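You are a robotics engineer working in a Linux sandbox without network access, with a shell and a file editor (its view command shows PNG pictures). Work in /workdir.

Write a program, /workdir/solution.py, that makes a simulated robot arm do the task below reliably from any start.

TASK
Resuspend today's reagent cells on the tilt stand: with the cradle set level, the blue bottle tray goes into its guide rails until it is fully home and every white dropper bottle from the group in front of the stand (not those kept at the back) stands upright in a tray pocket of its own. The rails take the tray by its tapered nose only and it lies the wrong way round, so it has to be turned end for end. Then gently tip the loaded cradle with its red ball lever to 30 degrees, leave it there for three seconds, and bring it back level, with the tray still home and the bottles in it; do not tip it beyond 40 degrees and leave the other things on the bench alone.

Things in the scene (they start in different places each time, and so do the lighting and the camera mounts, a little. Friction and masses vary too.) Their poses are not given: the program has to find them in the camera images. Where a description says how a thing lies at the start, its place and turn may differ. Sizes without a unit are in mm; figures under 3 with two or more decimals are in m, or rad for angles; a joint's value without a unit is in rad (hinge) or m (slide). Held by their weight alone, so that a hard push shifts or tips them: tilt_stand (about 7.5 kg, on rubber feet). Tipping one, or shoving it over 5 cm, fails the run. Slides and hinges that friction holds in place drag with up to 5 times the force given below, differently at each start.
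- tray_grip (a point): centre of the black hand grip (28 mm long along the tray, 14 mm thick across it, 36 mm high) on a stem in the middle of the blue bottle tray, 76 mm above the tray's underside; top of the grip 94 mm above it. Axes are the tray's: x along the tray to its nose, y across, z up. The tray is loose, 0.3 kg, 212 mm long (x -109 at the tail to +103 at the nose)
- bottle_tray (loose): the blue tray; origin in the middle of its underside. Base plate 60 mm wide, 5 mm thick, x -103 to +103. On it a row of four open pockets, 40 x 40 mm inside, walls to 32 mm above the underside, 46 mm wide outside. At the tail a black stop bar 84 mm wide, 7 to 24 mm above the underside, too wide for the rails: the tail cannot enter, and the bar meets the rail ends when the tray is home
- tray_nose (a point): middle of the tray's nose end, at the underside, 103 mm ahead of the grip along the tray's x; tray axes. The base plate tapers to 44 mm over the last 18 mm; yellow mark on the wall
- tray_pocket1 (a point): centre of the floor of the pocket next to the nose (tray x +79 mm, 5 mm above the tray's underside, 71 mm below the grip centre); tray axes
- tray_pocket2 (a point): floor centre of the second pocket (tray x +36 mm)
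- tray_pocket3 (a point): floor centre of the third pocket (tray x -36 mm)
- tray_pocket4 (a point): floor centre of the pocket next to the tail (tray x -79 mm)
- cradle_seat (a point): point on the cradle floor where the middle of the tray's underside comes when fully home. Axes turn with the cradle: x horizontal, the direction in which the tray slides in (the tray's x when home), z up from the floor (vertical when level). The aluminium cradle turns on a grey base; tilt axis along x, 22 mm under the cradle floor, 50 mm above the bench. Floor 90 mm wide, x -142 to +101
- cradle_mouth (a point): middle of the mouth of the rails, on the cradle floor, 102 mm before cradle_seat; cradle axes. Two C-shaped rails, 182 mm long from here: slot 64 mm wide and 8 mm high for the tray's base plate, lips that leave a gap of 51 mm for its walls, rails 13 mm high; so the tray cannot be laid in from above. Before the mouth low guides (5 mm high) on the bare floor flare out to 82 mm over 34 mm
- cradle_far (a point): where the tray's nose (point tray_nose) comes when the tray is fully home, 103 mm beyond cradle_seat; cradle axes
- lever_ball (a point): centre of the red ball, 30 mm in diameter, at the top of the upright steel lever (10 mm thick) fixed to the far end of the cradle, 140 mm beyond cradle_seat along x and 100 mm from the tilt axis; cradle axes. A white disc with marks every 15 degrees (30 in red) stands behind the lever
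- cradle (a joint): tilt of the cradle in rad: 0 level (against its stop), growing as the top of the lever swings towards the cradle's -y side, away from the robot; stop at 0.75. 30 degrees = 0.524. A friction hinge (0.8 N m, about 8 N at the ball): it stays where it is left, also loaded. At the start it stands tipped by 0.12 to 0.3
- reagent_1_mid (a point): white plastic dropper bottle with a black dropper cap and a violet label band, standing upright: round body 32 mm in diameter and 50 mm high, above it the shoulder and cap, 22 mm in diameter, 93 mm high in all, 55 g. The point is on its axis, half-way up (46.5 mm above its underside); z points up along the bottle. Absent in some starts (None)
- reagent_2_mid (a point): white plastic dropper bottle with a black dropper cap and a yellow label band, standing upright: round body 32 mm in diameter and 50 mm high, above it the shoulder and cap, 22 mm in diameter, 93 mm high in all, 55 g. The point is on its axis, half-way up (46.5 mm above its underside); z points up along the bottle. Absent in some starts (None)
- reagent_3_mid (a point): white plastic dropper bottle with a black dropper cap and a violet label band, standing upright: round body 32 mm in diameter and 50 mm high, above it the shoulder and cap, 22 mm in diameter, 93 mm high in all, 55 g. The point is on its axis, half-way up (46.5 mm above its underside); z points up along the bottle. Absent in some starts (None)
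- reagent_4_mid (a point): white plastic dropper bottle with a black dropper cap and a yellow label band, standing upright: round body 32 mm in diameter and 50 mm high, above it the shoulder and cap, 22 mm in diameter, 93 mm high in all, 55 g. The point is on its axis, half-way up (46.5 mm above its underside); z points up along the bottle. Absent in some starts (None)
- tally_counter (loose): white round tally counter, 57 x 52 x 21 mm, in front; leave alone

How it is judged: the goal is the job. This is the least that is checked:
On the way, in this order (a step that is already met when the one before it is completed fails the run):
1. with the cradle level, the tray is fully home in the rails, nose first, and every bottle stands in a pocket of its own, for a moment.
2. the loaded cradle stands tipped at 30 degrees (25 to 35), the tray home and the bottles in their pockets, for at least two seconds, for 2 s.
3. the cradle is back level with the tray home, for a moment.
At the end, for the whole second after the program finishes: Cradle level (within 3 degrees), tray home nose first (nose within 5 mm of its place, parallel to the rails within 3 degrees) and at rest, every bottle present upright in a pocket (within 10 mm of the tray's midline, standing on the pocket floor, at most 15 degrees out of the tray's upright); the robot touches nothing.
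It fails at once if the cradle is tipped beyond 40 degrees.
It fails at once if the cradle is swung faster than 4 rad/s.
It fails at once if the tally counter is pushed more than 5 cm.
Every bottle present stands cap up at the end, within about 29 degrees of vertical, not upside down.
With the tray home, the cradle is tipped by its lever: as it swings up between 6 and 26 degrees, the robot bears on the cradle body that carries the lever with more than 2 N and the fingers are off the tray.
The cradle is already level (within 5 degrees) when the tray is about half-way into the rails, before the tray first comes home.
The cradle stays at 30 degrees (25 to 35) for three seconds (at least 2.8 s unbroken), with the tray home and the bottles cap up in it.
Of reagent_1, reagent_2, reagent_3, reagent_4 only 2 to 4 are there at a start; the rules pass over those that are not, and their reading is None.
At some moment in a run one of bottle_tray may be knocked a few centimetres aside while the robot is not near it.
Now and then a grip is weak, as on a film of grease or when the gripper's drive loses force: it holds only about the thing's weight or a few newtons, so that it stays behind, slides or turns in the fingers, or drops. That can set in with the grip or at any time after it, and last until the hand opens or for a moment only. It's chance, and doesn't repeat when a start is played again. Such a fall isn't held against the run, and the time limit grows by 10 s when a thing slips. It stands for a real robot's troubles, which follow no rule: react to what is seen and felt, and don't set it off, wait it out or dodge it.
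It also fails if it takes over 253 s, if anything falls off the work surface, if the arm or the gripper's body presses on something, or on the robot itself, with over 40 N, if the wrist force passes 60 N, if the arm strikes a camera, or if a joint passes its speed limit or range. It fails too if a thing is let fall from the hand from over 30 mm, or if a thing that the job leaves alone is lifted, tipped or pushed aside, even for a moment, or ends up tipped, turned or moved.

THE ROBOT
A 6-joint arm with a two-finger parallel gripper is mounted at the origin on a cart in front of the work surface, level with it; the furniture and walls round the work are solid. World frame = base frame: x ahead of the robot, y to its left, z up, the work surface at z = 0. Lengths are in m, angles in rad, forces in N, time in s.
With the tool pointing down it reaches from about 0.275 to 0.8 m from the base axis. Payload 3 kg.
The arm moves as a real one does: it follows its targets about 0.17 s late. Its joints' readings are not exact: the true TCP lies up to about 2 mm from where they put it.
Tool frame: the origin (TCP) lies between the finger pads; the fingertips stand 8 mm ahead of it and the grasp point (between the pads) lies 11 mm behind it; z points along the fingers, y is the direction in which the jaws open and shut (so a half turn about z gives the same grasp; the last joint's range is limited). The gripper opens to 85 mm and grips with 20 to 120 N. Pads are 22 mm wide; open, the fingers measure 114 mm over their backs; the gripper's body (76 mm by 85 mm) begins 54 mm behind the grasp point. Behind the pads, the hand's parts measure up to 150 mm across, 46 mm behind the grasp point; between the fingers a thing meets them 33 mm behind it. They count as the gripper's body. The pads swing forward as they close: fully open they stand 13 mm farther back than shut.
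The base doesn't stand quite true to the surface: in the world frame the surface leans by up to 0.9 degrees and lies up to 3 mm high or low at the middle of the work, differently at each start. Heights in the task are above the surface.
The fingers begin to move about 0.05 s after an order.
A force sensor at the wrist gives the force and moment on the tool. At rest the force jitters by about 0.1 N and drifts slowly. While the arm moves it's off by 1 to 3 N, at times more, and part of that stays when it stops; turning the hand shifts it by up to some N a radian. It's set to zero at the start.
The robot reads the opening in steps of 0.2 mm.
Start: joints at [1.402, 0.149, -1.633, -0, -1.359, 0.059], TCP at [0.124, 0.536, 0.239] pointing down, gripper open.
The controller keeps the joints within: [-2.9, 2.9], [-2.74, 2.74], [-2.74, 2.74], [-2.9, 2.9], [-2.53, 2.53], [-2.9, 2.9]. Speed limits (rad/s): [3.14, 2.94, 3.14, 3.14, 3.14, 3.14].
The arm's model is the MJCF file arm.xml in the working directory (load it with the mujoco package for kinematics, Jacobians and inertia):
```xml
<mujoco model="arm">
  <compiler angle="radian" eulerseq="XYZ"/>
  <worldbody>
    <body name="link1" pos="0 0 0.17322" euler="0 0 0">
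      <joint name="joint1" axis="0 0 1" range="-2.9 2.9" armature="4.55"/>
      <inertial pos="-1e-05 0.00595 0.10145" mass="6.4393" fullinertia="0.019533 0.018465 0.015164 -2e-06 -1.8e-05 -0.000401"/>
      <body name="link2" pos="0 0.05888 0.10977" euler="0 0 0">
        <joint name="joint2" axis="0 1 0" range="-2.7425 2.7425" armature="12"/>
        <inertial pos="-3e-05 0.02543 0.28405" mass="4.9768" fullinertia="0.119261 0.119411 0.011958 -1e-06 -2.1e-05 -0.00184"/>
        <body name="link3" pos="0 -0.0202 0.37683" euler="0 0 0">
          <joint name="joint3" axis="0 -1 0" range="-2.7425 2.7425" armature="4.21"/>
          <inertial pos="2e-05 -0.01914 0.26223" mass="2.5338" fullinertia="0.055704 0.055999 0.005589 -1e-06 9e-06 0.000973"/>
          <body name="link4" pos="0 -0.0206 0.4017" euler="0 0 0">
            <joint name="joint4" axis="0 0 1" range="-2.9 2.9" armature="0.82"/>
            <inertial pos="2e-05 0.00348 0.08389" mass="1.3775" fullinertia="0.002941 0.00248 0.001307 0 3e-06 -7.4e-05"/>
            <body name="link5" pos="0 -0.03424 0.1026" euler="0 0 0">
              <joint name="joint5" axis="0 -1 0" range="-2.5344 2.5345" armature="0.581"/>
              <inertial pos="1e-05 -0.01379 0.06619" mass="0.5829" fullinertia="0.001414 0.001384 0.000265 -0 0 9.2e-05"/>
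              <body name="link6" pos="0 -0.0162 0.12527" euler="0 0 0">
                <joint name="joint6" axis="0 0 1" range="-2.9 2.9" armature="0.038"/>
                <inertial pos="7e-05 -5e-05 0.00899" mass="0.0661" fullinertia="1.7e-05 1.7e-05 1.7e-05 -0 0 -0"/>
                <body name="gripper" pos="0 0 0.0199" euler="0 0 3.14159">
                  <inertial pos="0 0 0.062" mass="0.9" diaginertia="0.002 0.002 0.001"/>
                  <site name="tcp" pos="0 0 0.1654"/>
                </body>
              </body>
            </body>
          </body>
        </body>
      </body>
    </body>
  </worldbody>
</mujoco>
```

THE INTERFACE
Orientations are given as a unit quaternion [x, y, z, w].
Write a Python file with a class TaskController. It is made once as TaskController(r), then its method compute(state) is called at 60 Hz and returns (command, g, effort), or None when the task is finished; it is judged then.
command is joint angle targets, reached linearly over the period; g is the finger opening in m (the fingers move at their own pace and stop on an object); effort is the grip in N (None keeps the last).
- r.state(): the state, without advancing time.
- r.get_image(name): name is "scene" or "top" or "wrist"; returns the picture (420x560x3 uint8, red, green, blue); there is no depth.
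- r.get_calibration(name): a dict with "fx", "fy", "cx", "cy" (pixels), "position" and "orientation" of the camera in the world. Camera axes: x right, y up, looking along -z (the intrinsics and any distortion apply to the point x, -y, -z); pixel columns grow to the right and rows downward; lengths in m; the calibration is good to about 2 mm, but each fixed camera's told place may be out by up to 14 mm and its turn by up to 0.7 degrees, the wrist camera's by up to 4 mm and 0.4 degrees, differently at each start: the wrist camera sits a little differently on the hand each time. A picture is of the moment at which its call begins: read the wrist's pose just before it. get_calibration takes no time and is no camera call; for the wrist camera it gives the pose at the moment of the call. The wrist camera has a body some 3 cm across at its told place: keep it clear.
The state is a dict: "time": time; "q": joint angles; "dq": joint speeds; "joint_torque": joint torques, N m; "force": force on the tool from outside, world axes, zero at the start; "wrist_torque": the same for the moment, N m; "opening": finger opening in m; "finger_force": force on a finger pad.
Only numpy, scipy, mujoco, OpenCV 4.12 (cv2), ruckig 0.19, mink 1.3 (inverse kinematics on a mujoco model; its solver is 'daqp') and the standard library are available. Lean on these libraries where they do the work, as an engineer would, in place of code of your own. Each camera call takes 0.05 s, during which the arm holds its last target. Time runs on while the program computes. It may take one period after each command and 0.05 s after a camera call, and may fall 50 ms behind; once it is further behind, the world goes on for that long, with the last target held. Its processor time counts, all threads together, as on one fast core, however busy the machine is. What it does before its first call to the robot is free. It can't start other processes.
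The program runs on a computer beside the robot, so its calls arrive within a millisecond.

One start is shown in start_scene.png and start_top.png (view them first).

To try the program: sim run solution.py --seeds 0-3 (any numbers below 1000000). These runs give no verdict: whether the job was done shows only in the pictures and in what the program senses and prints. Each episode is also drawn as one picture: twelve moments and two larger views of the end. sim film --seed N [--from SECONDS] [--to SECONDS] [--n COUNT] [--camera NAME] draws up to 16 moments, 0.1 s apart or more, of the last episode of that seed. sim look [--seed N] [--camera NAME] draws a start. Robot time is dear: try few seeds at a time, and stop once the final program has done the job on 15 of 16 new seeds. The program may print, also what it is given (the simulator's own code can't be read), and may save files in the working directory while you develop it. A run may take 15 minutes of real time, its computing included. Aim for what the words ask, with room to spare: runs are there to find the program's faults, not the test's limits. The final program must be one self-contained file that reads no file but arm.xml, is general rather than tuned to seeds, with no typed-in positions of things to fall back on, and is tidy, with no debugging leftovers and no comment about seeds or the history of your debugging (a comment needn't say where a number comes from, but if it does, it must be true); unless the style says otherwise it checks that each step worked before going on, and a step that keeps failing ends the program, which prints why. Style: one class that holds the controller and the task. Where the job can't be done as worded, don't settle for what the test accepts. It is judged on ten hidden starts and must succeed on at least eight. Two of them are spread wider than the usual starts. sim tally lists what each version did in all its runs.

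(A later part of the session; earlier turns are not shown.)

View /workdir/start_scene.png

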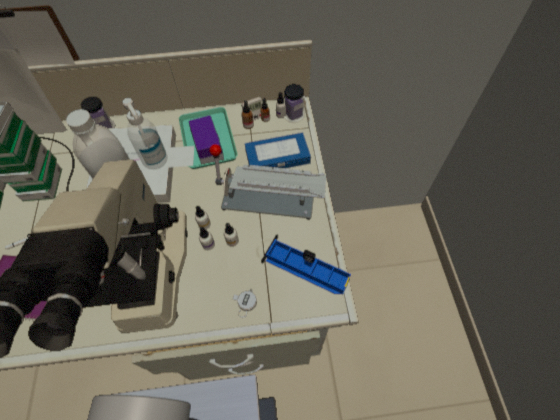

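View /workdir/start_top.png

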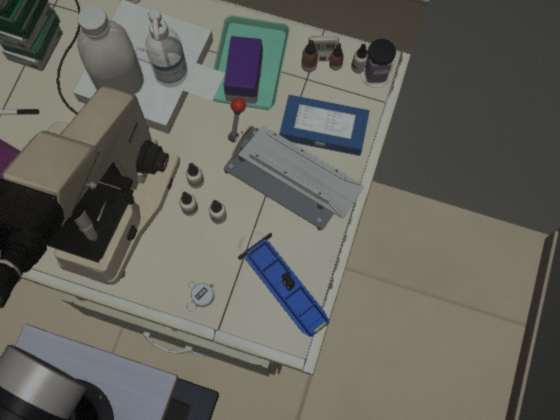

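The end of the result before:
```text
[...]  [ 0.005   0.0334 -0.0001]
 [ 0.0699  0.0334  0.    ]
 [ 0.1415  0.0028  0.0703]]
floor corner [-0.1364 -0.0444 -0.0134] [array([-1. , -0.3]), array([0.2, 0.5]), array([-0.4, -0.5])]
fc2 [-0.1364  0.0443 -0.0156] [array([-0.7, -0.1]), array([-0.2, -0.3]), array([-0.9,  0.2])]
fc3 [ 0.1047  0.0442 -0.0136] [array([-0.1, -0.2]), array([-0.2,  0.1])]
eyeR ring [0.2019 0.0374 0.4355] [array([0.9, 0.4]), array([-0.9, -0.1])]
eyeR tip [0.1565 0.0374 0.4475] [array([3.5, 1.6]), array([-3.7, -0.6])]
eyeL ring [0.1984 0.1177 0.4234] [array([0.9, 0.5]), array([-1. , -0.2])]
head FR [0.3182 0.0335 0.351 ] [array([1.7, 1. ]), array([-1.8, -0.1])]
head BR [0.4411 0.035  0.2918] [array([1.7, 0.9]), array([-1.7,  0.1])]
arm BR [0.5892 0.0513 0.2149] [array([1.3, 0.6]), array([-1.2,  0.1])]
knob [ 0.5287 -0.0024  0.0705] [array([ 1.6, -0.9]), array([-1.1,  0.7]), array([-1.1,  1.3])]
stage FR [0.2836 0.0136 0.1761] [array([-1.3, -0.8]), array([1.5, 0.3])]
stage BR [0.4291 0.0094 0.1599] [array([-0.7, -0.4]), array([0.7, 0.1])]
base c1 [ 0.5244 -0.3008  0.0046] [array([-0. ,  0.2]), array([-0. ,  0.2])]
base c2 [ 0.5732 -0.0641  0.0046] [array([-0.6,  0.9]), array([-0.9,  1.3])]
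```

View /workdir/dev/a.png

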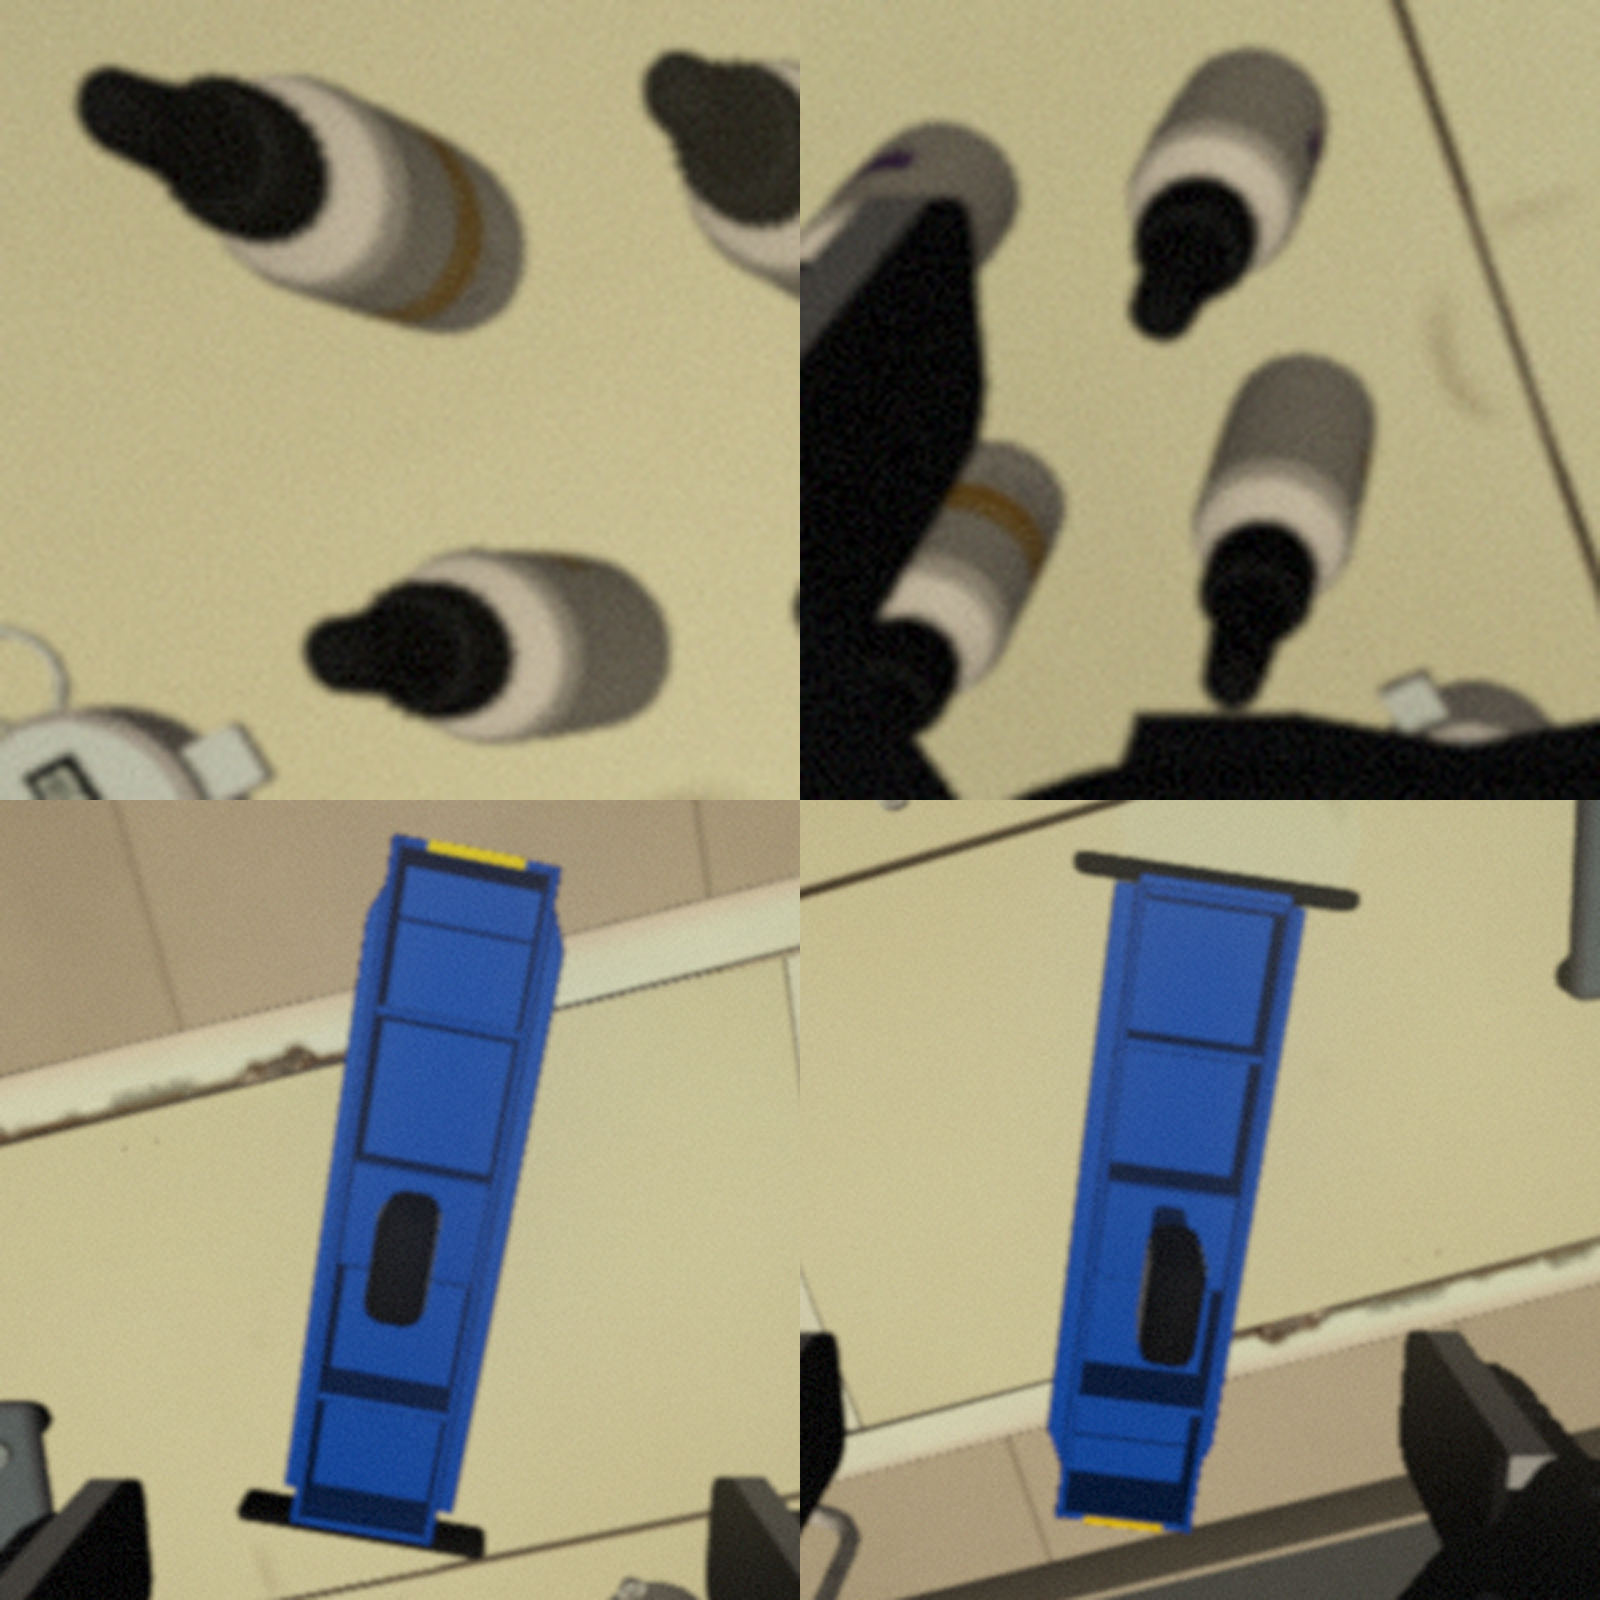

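```bash
cd /workdir; python - <<'E'
s=open('dev/p1.py').read()
s=s[:s.index("    def run(s)")]+'''    def run(s):
        A=('wrist','top','scene')
        yield from s.snap(A)
        for q1 in (1.4,-.5):
            yield from s.mj([q1,-.3,-1.3,0,-2.14,1.57])
        for q in ([-.6,0,-1.5,0,-2.5,1.57],[-.6,.2,-1.7,0,-2.5,1.57],[-.6,.2,-1.7,0,-2.5,-1.57],[-.6,.2,-1.7,.3,-2.5,-1.57],[-.6,.2,-1.7,-.3,-2.5,-1.57],[-.6,.2,-1.7,0,-2.5,-2.85],[-.4,.32,-1.55,0,-2.5,-2.85],[-.4,.32,-1.55,0,-2.5,-1.57],[-.4,.32,-1.55,0,-2.5,1.57]):
            yield from s.mj(q); yield from s.snap(A)
        pickle.dump(s.log,open('/workdir/dev/p2.pkl','wb'))
'''
open('dev/p2.py','w').write(s)
E
sim run dev/p2.py --seeds 1; cd dev;  python -c "
from u import *
L=pickle.load(open('p2.pkl','rb'))
def mos(l,n): return np.vstack([np.hstack(l[k:k+n]) for k in range(0,len(l),n)])[...,::-1]
cv2.imwrite('a.png',(255*(mos([L[i]['wrist'][1] for i in range(1,10)],3)/255)**.6).astype('u1'))
"
```

View /workdir/dev/a.png

```text
seed 1: ran (29.05 s)
  peaks (forces smoothed over 0.04 s; joint_speed as a share of its limit): {'wrist_N': 1.67, 'joint_speed': 0.32}
  printed:
    0 0.5 [ 1.4   0.15 -1.63  0.   -1.36  0.06] [-0.  0.  0.] [ 0.1 -0.   0.1] [-0.01  0.    0.01]
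    1 7.0 [-0.6  -0.   -1.5   0.   -2.5   1.57] [-0.02  0.11  0.44] [-0.6  7.1  1.8] [-0.3  -0.38 -0.11]
    2 8.4 [-0.6   0.2  -1.7   0.   -2.5   1.57] [-0.    0.1   0.51] [0.9 5.7 1.4] [-0.38 -0.5  -0.08]
    3 12.9 [-0.6   0.2  -1.7   0.   -2.5  -1.57] [-0.14 -0.19  0.  ] [-0.9 -0.9 -5.7] [-0.44 -0.47  0.  ]
    4 14.5 [-0.6   0.2  -1.7   0.3  -2.5  -1.57] [-0.14 -0.28  0.  ] [-1.1 -0.6 -7.3] [-0.56 -0.39  0.01]
    5 16.4 [-0.6   0.2  -1.7  -0.3  -2.5  -1.57] [ 0.08  0.08 -0.04] [-0.6 -1.5 -5.4] [-0.34 -0.55 -0.  ]
    6 19.1 [-0.6   0.2  -1.7  -0.   -2.5  -2.85] [0.07 0.02 0.02] [ 2.9  3.4 -6.8] [-0.47 -0.5  -0.03]
    7 20.5 [-0.4   0.32 -1.55 -0.   -2.5  -2.85] [-0.3  -0.1   0.15] [ 2.7  4.8 -6.7] [-0.39 -0.56 -0.06]
    8 23.1 [-0.4   0.32 -1.55 -0.   -2.5  -1.57] [-0.04  0.    0.09] [ 0.3 -0.4 -5.9] [-0.34 -0.56 -0.01]
    9 27.6 [-0.4   0.32 -1.55 -0.   -2.5   1.57] [ 0.08 -0.04 -0.25] [0.3 6.2 0.9] [-0.26 -0.56 -0.05]
seed 1 drawn, picture: /workdir/pics/film_6_1.png
1 run
```

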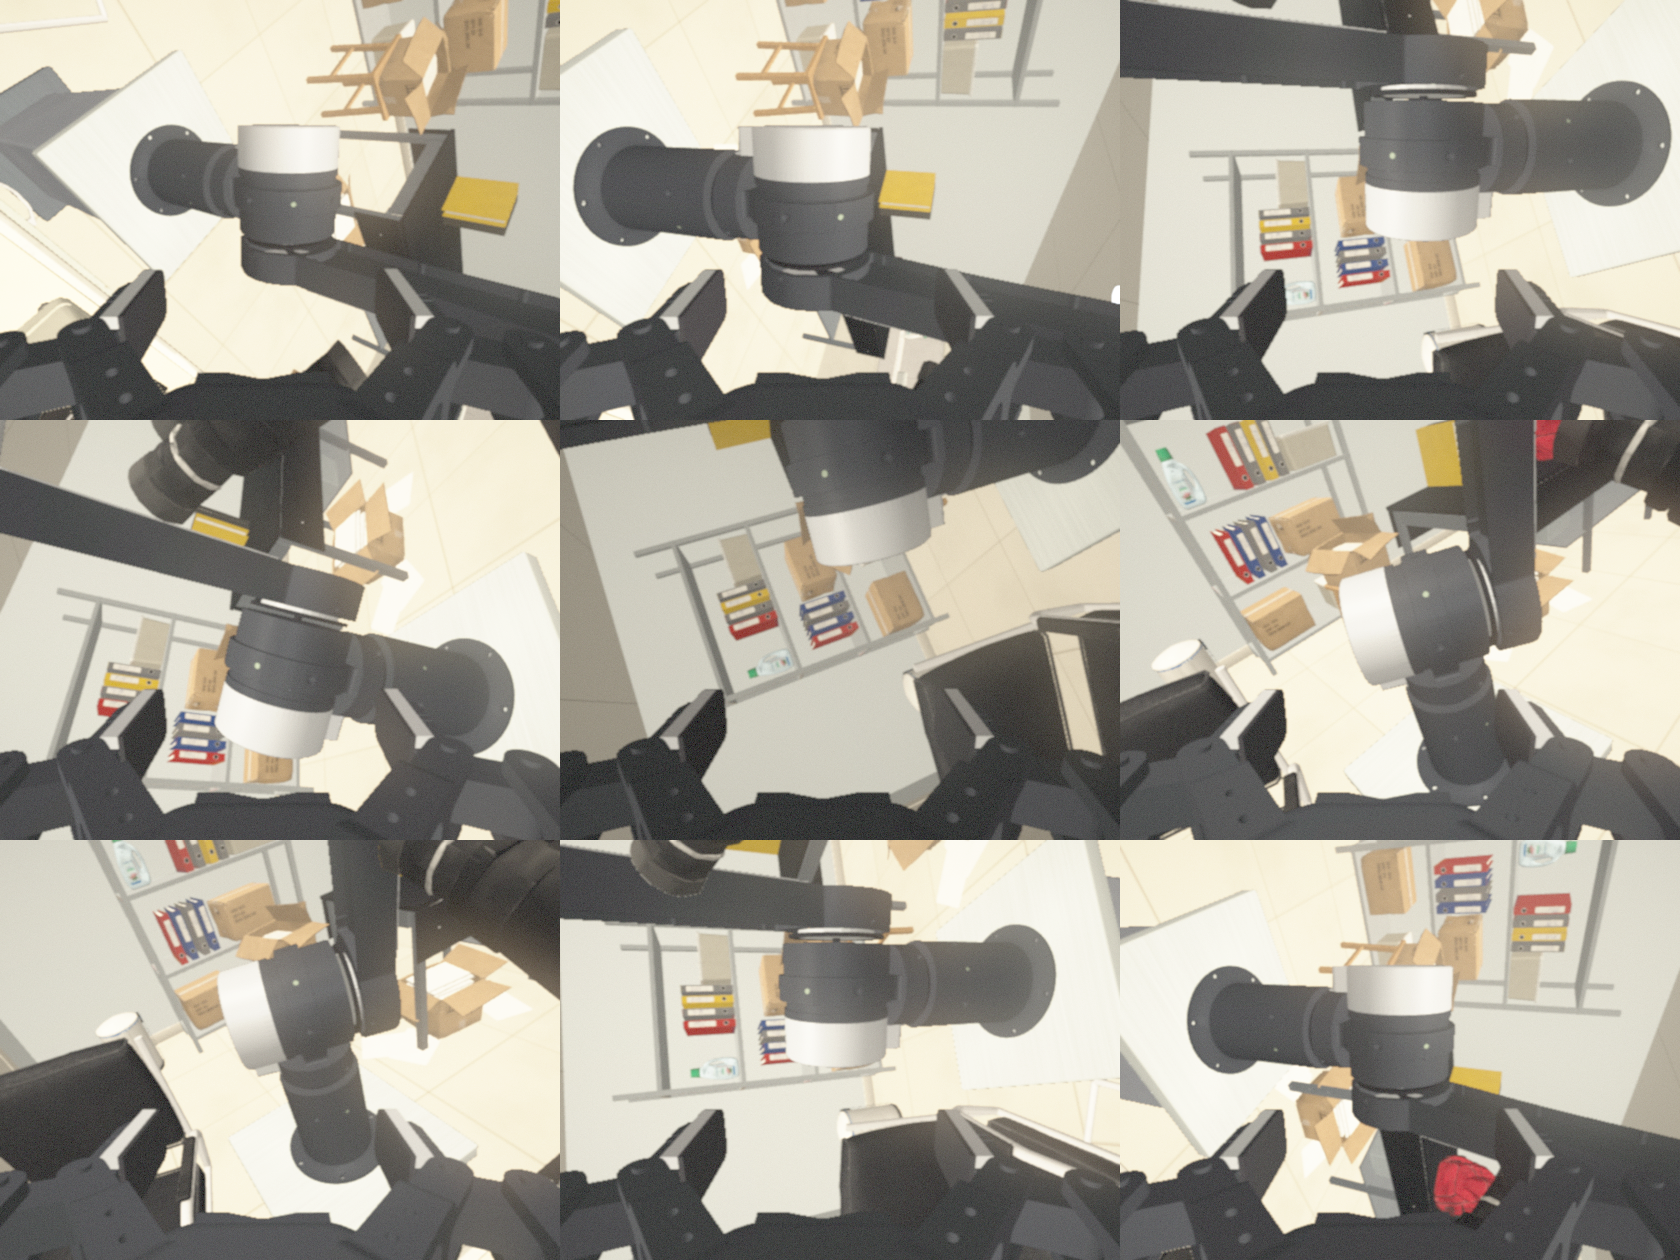

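```bash
cd /workdir; python - <<'E'
s=open('dev/p1.py').read()
s=s[:s.index("    def run(s)")]+'''    def res(s):
        d=s.d; d.qpos[:]=s.st['q']; mujoco.mj_forward(s.m,d); return s.st['joint_torque']-d.qfrc_bias
    def run(s):
        s.d=mujoco.MjData(s.m)
        for q1 in (1.4,-.5):
            yield from s.mj([q1,-.3,-1.3,0,-2.14,1.57])
        T=[]
        for q1 in (-.7,-.58,-.45,-.3,-.17,-.05):
            yield from s.mj([q1,.25,-1.0,0,-1.9,1.57])
            h=[]
            while s.q[1]<.8:
                s.q=s.q+np.array([0,1,1,0,0,0])*.08*DT; yield
                h.append(np.r_[s.st['q'][1],s.res()[:3]])
                if len(h)>55 and np.abs(np.mean(h[-3:],0)-np.mean(h[-25:-10],0))[1:3].max()>2.5: break
            print(q1,s.st['q'][1],np.round(np.array(h)[-8:,2],1))
            T.append(np.array(h)); pickle.dump(T,open('/workdir/dev/p3.pkl','wb'))
            for _ in range(6):
                s.q=s.q-np.array([0,1,1,0,0,0])*.005; yield
            yield from s.mj([q1,.25,-1.0,0,-1.9,1.57])
'''
open('dev/p3.py','w').write(s)
E
sim run dev/p3.py --seeds 1
```

```text
seed 1: stopped at 10.76 s: the arm or the gripper's body pressed on something with over 40 N (arm upper on microscope_c18) (10.76 s)
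  peaks (forces smoothed over 0.04 s; joint_speed as a share of its limit): {'wrist_N': 1.29, 'joint_speed': 0.32}
  printed:
    -0.7 0.33857000212137245 [25.6 25.6 25.6 25.6 25.6 25.6 25.6 25.6]
    -0.58 0.40463484778348835 [25.8 25.9 26.1 26.5 27.  27.7 29.  31.7]
seed 1 drawn, picture: /workdir/pics/film_7_1.png
1 run
```

```bash
cd /workdir/dev; python -c "
from u import *
T=pickle.load(open('p3.pkl','rb'))
for h in T: print(len(h));print(h[::-1][:60:3][::-1])
"; sim film --seed 1 --from 5 --to 10.76 --n 16 --camera scene;  sim film --seed 1 --camera xx
```

```text
76
[[  0.26   -11.5769  26.6103  11.6663]
 [  0.2645 -11.6781  25.6857  11.7399]
 [  0.2691 -11.7704  25.1508  11.8282]
 [  0.2736 -11.9384  24.9665  11.9034]
 [  0.2779 -12.1232  24.9603  11.8826]
 [  0.2821 -12.331   25.0887  11.8577]
 [  0.2863 -12.5304  25.2363  11.818 ]
 [  0.2904 -12.7527  25.3558  11.791 ]
 [  0.2944 -12.9675  25.4371  11.7856]
 [  0.2985 -13.1873  25.4772  11.8018]
 [  0.3025 -13.3998  25.493   11.7939]
 [  0.3065 -13.6229  25.5096  11.7921]
 [  0.3105 -13.8177  25.5207  11.7631]
 [  0.3145 -14.0478  25.552   11.7949]
 [  0.3185 -14.2786  25.5439  11.7921]
 [  0.3226 -14.4858  25.5635  11.7811]
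 [  0.3266 -14.7011  25.5575  11.7679]
 [  0.3306 -14.9461  25.5764  11.778 ]
 [  0.3346 -12.4817  25.6472  11.7464]
 [  0.3386 -11.3448  25.6134  11.799 ]]
126
[[ 0.3292 11.5996 25.6009 11.7905]
 [ 0.3332 11.6637 25.6265 11.7876]
 [ 0.3372 11.7334 25.6281 11.7916]
 [ 0.3412 11.8058 25.6599 11.771 ]
 [ 0.3452 11.8601 25.6625 11.7749]
 [ 0.3492 11.9278 25.6583 11.7863]
 [ 0.3532 11.989  25.6818 11.797 ]
 [ 0.3572 12.0451 25.6946 11.7896]
 [ 0.3612 12.127  25.6866 11.799 ]
 [ 0.3652 12.1773 25.6969 11.7753]
 [ 0.3692 12.2515 25.7227 11.7787]
 [ 0.3732 12.2951 25.732  11.7836]
 [ 0.3772 12.3603 25.7426 11.7926]
 [ 0.3812 12.4112 25.7716 11.7929]
 [ 0.3852 12.4891 25.7622 11.8053]
 [ 0.3893 12.5377 25.7617 11.7972]
 [ 0.3932 12.6115 25.7811 11.78  ]
 [ 0.3972 12.6476 25.8638 11.8128]
 [ 0.4011 12.7168 26.9815 11.8875]
 [ 0.4046 10.9676 31.7405 12.3533]]
picture: /workdir/dev/pics/part_0_1.png
refused: cameras: scene, top, wrist
```

```bash
cd /workdir; cat > dev/t1.py <<'E'
import sys,time; sys.path.insert(0,'/workdir/dev')
import p1,os
from u import *
c=p1.TaskController(None)
ax=np.array([.98,-.2,0])
for p,yaw,lean in [((.39,-.31,.065),4.4,0),((.56,-.43,.137),1.35,0),((.61,-.2,.137),1.35,0),((.63,-.12,.14),4.5,10),((.52,-.045,.065),4.5,15),((.63,-.07,.15),4.5,15),((.72,-.04,.137),4.5,25)]:
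    R=Rot.from_rotvec(ax*np.radians(lean)).as_matrix()@p1.down(yaw)
    t=time.time();q=c.ik(p,R,np.array([2.6,-.3,1.6,0,1.25,2.6-yaw]),8);print(p,lean,q,c.fk(q)[0]-p,time.time()-t)
os.chdir('dev')
from ba import *
A=lambda v,x,y:(C(v),np.array([x%560,y%420]))
tip,e=tri([A(11,10+345/5,655/5),A(10,130+(1232-800)/5,230+678/5),A(15,1418,581)]);print(tip,e)
out=[]
for v in (11,10,8,9):
    cc=C(v);d=tip-cc['position'];s=np.cross(d,[0,0,1]);s/=np.linalg.norm(s)
    u0=proj(cc,tip*[1,1,.6]).astype(int)-50;im=cv2.resize(cv2.getRectSubPix(L[v]['wrist'][1],(101,101),(float(u0[0]+50),float(u0[1]+50)))[...,::-1],None,fx=8,fy=8,interpolation=cv2.INTER_CUBIC)
    a=np.linspace(0,6.28,40)
    for r,z in [(16,0),(16,47),(11,56),(11,68),(6.5,70),(5.5,89),(2.5,93)]:
        U=(proj(cc,np.c_[tip[0]+r*1e-3*np.cos(a),tip[1]+r*1e-3*np.sin(a),a*0+z*1e-3-.001])-u0+.5)*8
        cv2.polylines(im,[U.astype('i4')],True,(0,0,255),1)
    out.append(im)
cv2.imwrite('a.png',np.vstack([np.hstack(out[:2]),np.hstack(out[2:])]))
im=L[15]['wrist'][1]
for n,(x,y) in dict(cap=(298,160),cap2=(183,165),bench=(350,200),base=(120,150),cradle=(30,200),blue=(290,10),finger=(100,360),sh=(298,138)).items(): print(n,im[y-1:y+2,x-1:x+2].mean((0,1)))
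E
python dev/t1.py
```

View /workdir/dev/a.png

```text
(0.39, -0.31, 0.065) 0 [ 2.405  -0.2017  1.9497 -0.      0.9902 -1.995 ] [ 0.  0. -0.] 0.005761384963989258
(0.56, -0.43, 0.137) 0 [ 2.4409 -0.6267  1.2267  0.      1.2882  1.0909] [ 0. -0. -0.] 0.004855155944824219
(0.61, -0.2, 0.137) 0 [ 2.7743 -0.4604  1.4605 -0.      1.2206  1.4243] [ 0. -0. -0.] 0.004415750503540039
(0.63, -0.12, 0.14) 10 [ 2.8203 -0.4642  1.4773  0.1842  1.2266 -1.7443] [-0.  0.  0.] 0.00423431396484375
(0.52, -0.045, 0.065) 15 [ 2.843  -0.2668  1.9266  0.3118  0.997  -1.8336] [ 0. -0. -0.] 0.004436016082763672
(0.63, -0.07, 0.15) 15 [ 2.8557 -0.4323  1.5206  0.2778  1.2241 -1.7439] [ 0. -0.  0.] 0.004252195358276367
(0.72, -0.04, 0.137) 25 [ 2.8651 -0.6717  1.2647  0.4568  1.2721 -1.7863] [ 0. -0.  0.] 0.0042531490325927734
6 11 1
7 13 5
8 13 6
9 14 6
10 10 6
11 13 6
12 15 3
15 6 2
(array([ 77.9673, 174.6041]), array([ 68, 167,  21,  16, 245], dtype=int32))
(array([185.3032, 349.8712]), array([ 166,  329,   39,   42, 1273], dtype=int32))
[ 0.4365 -0.1569  0.0904] [array([0. , 1.7]), array([ 1. , -0.5]), array([0. , 3.6])]
cap [56.7778 53.4444 41.7778]
cap2 [24.1111 23.8889 19.    ]
bench [190.8889 182.     137.8889]
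base [86.7778 94.1111 91.5556]
cradle [143.5556 152.5556 133.4444]
blue [ 40.8889  79.2222 152.1111]
finger [12.4444  9.4444 11.6667]
sh [184.2222 173.1111 146.7778]
```

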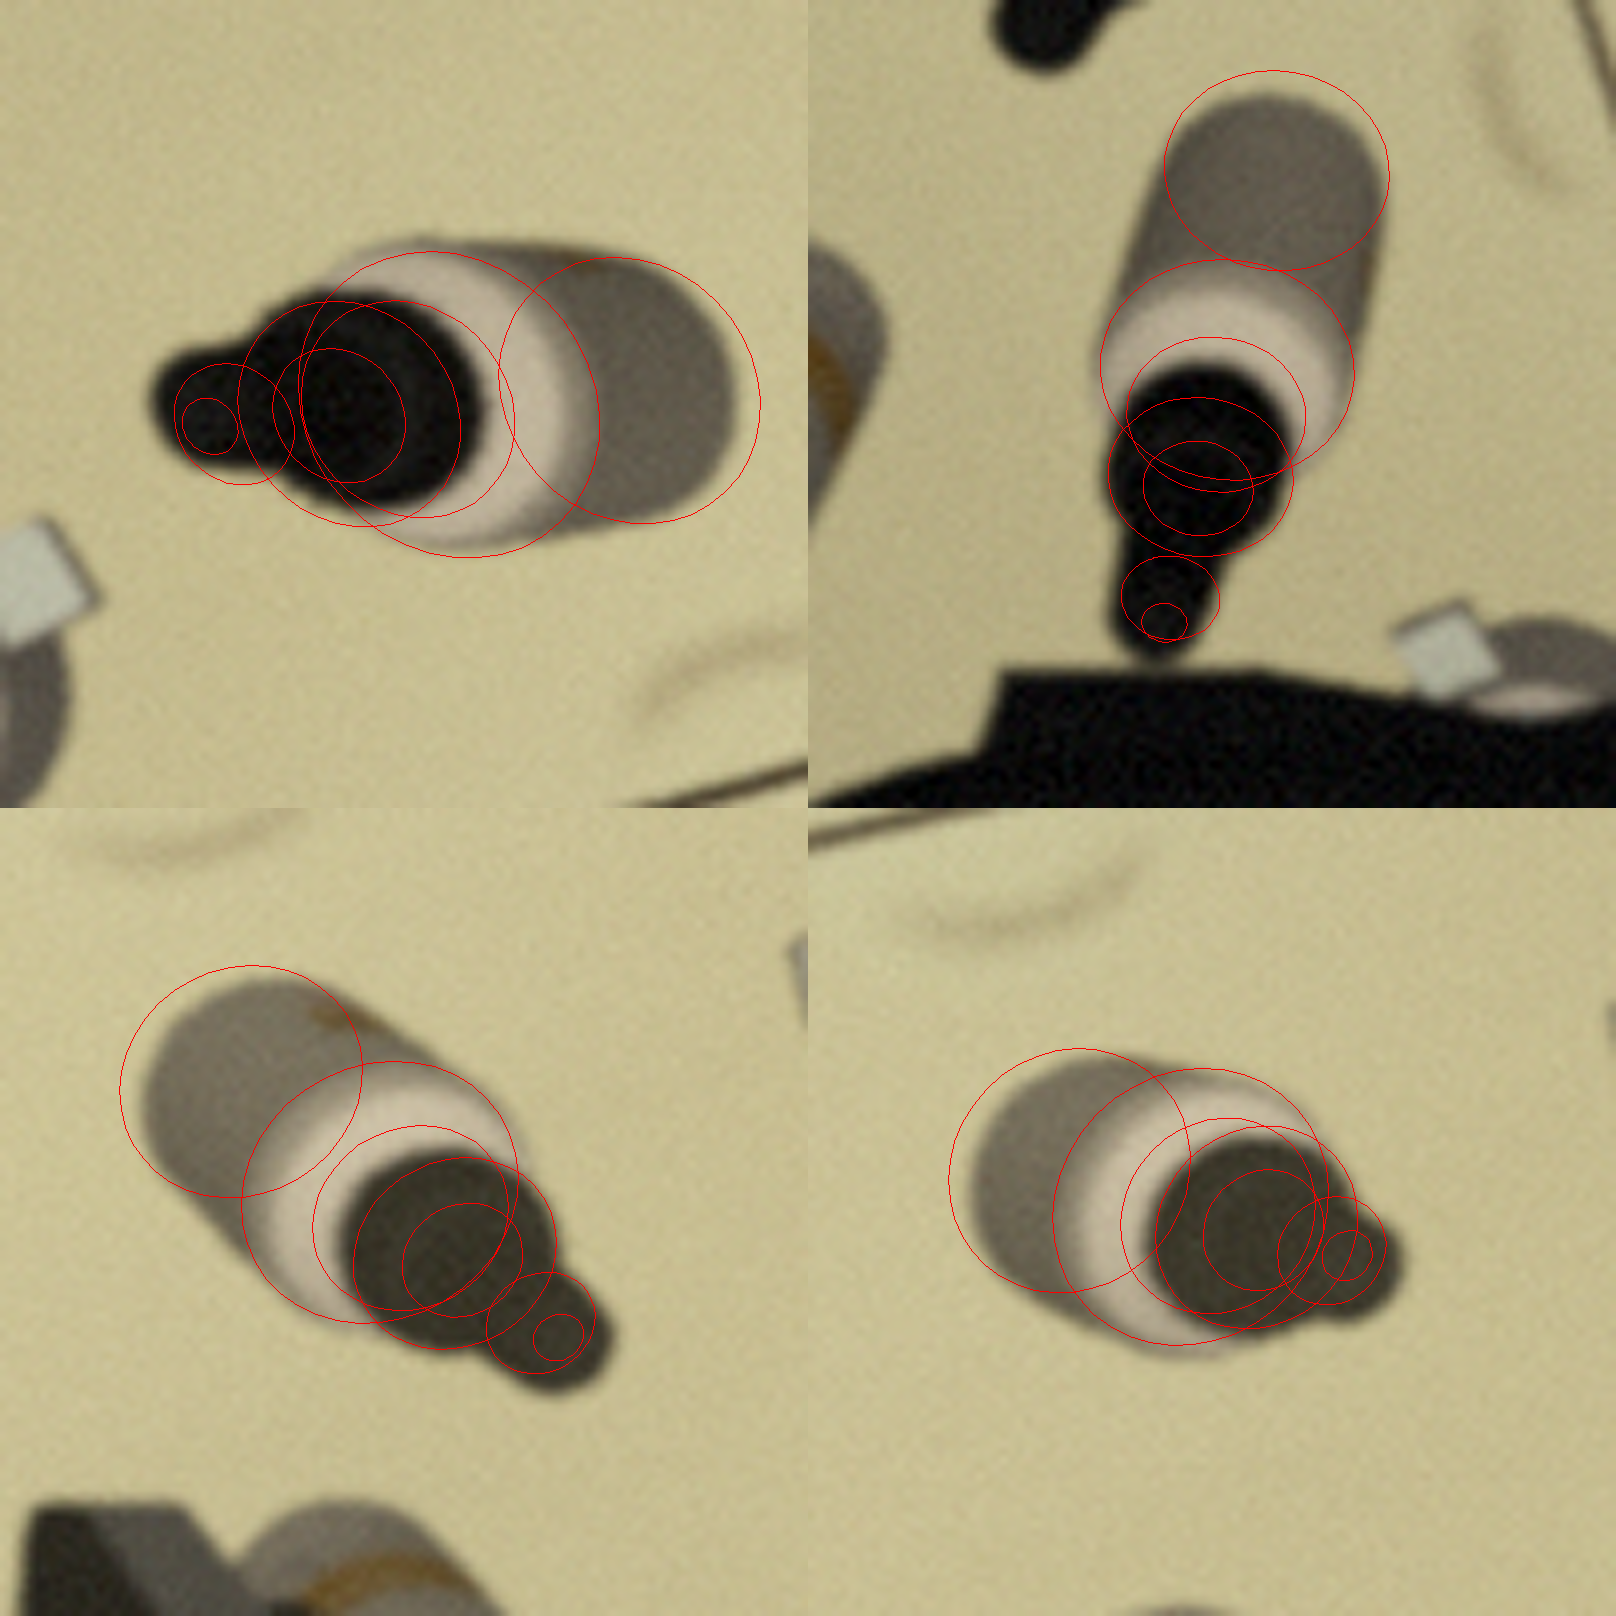

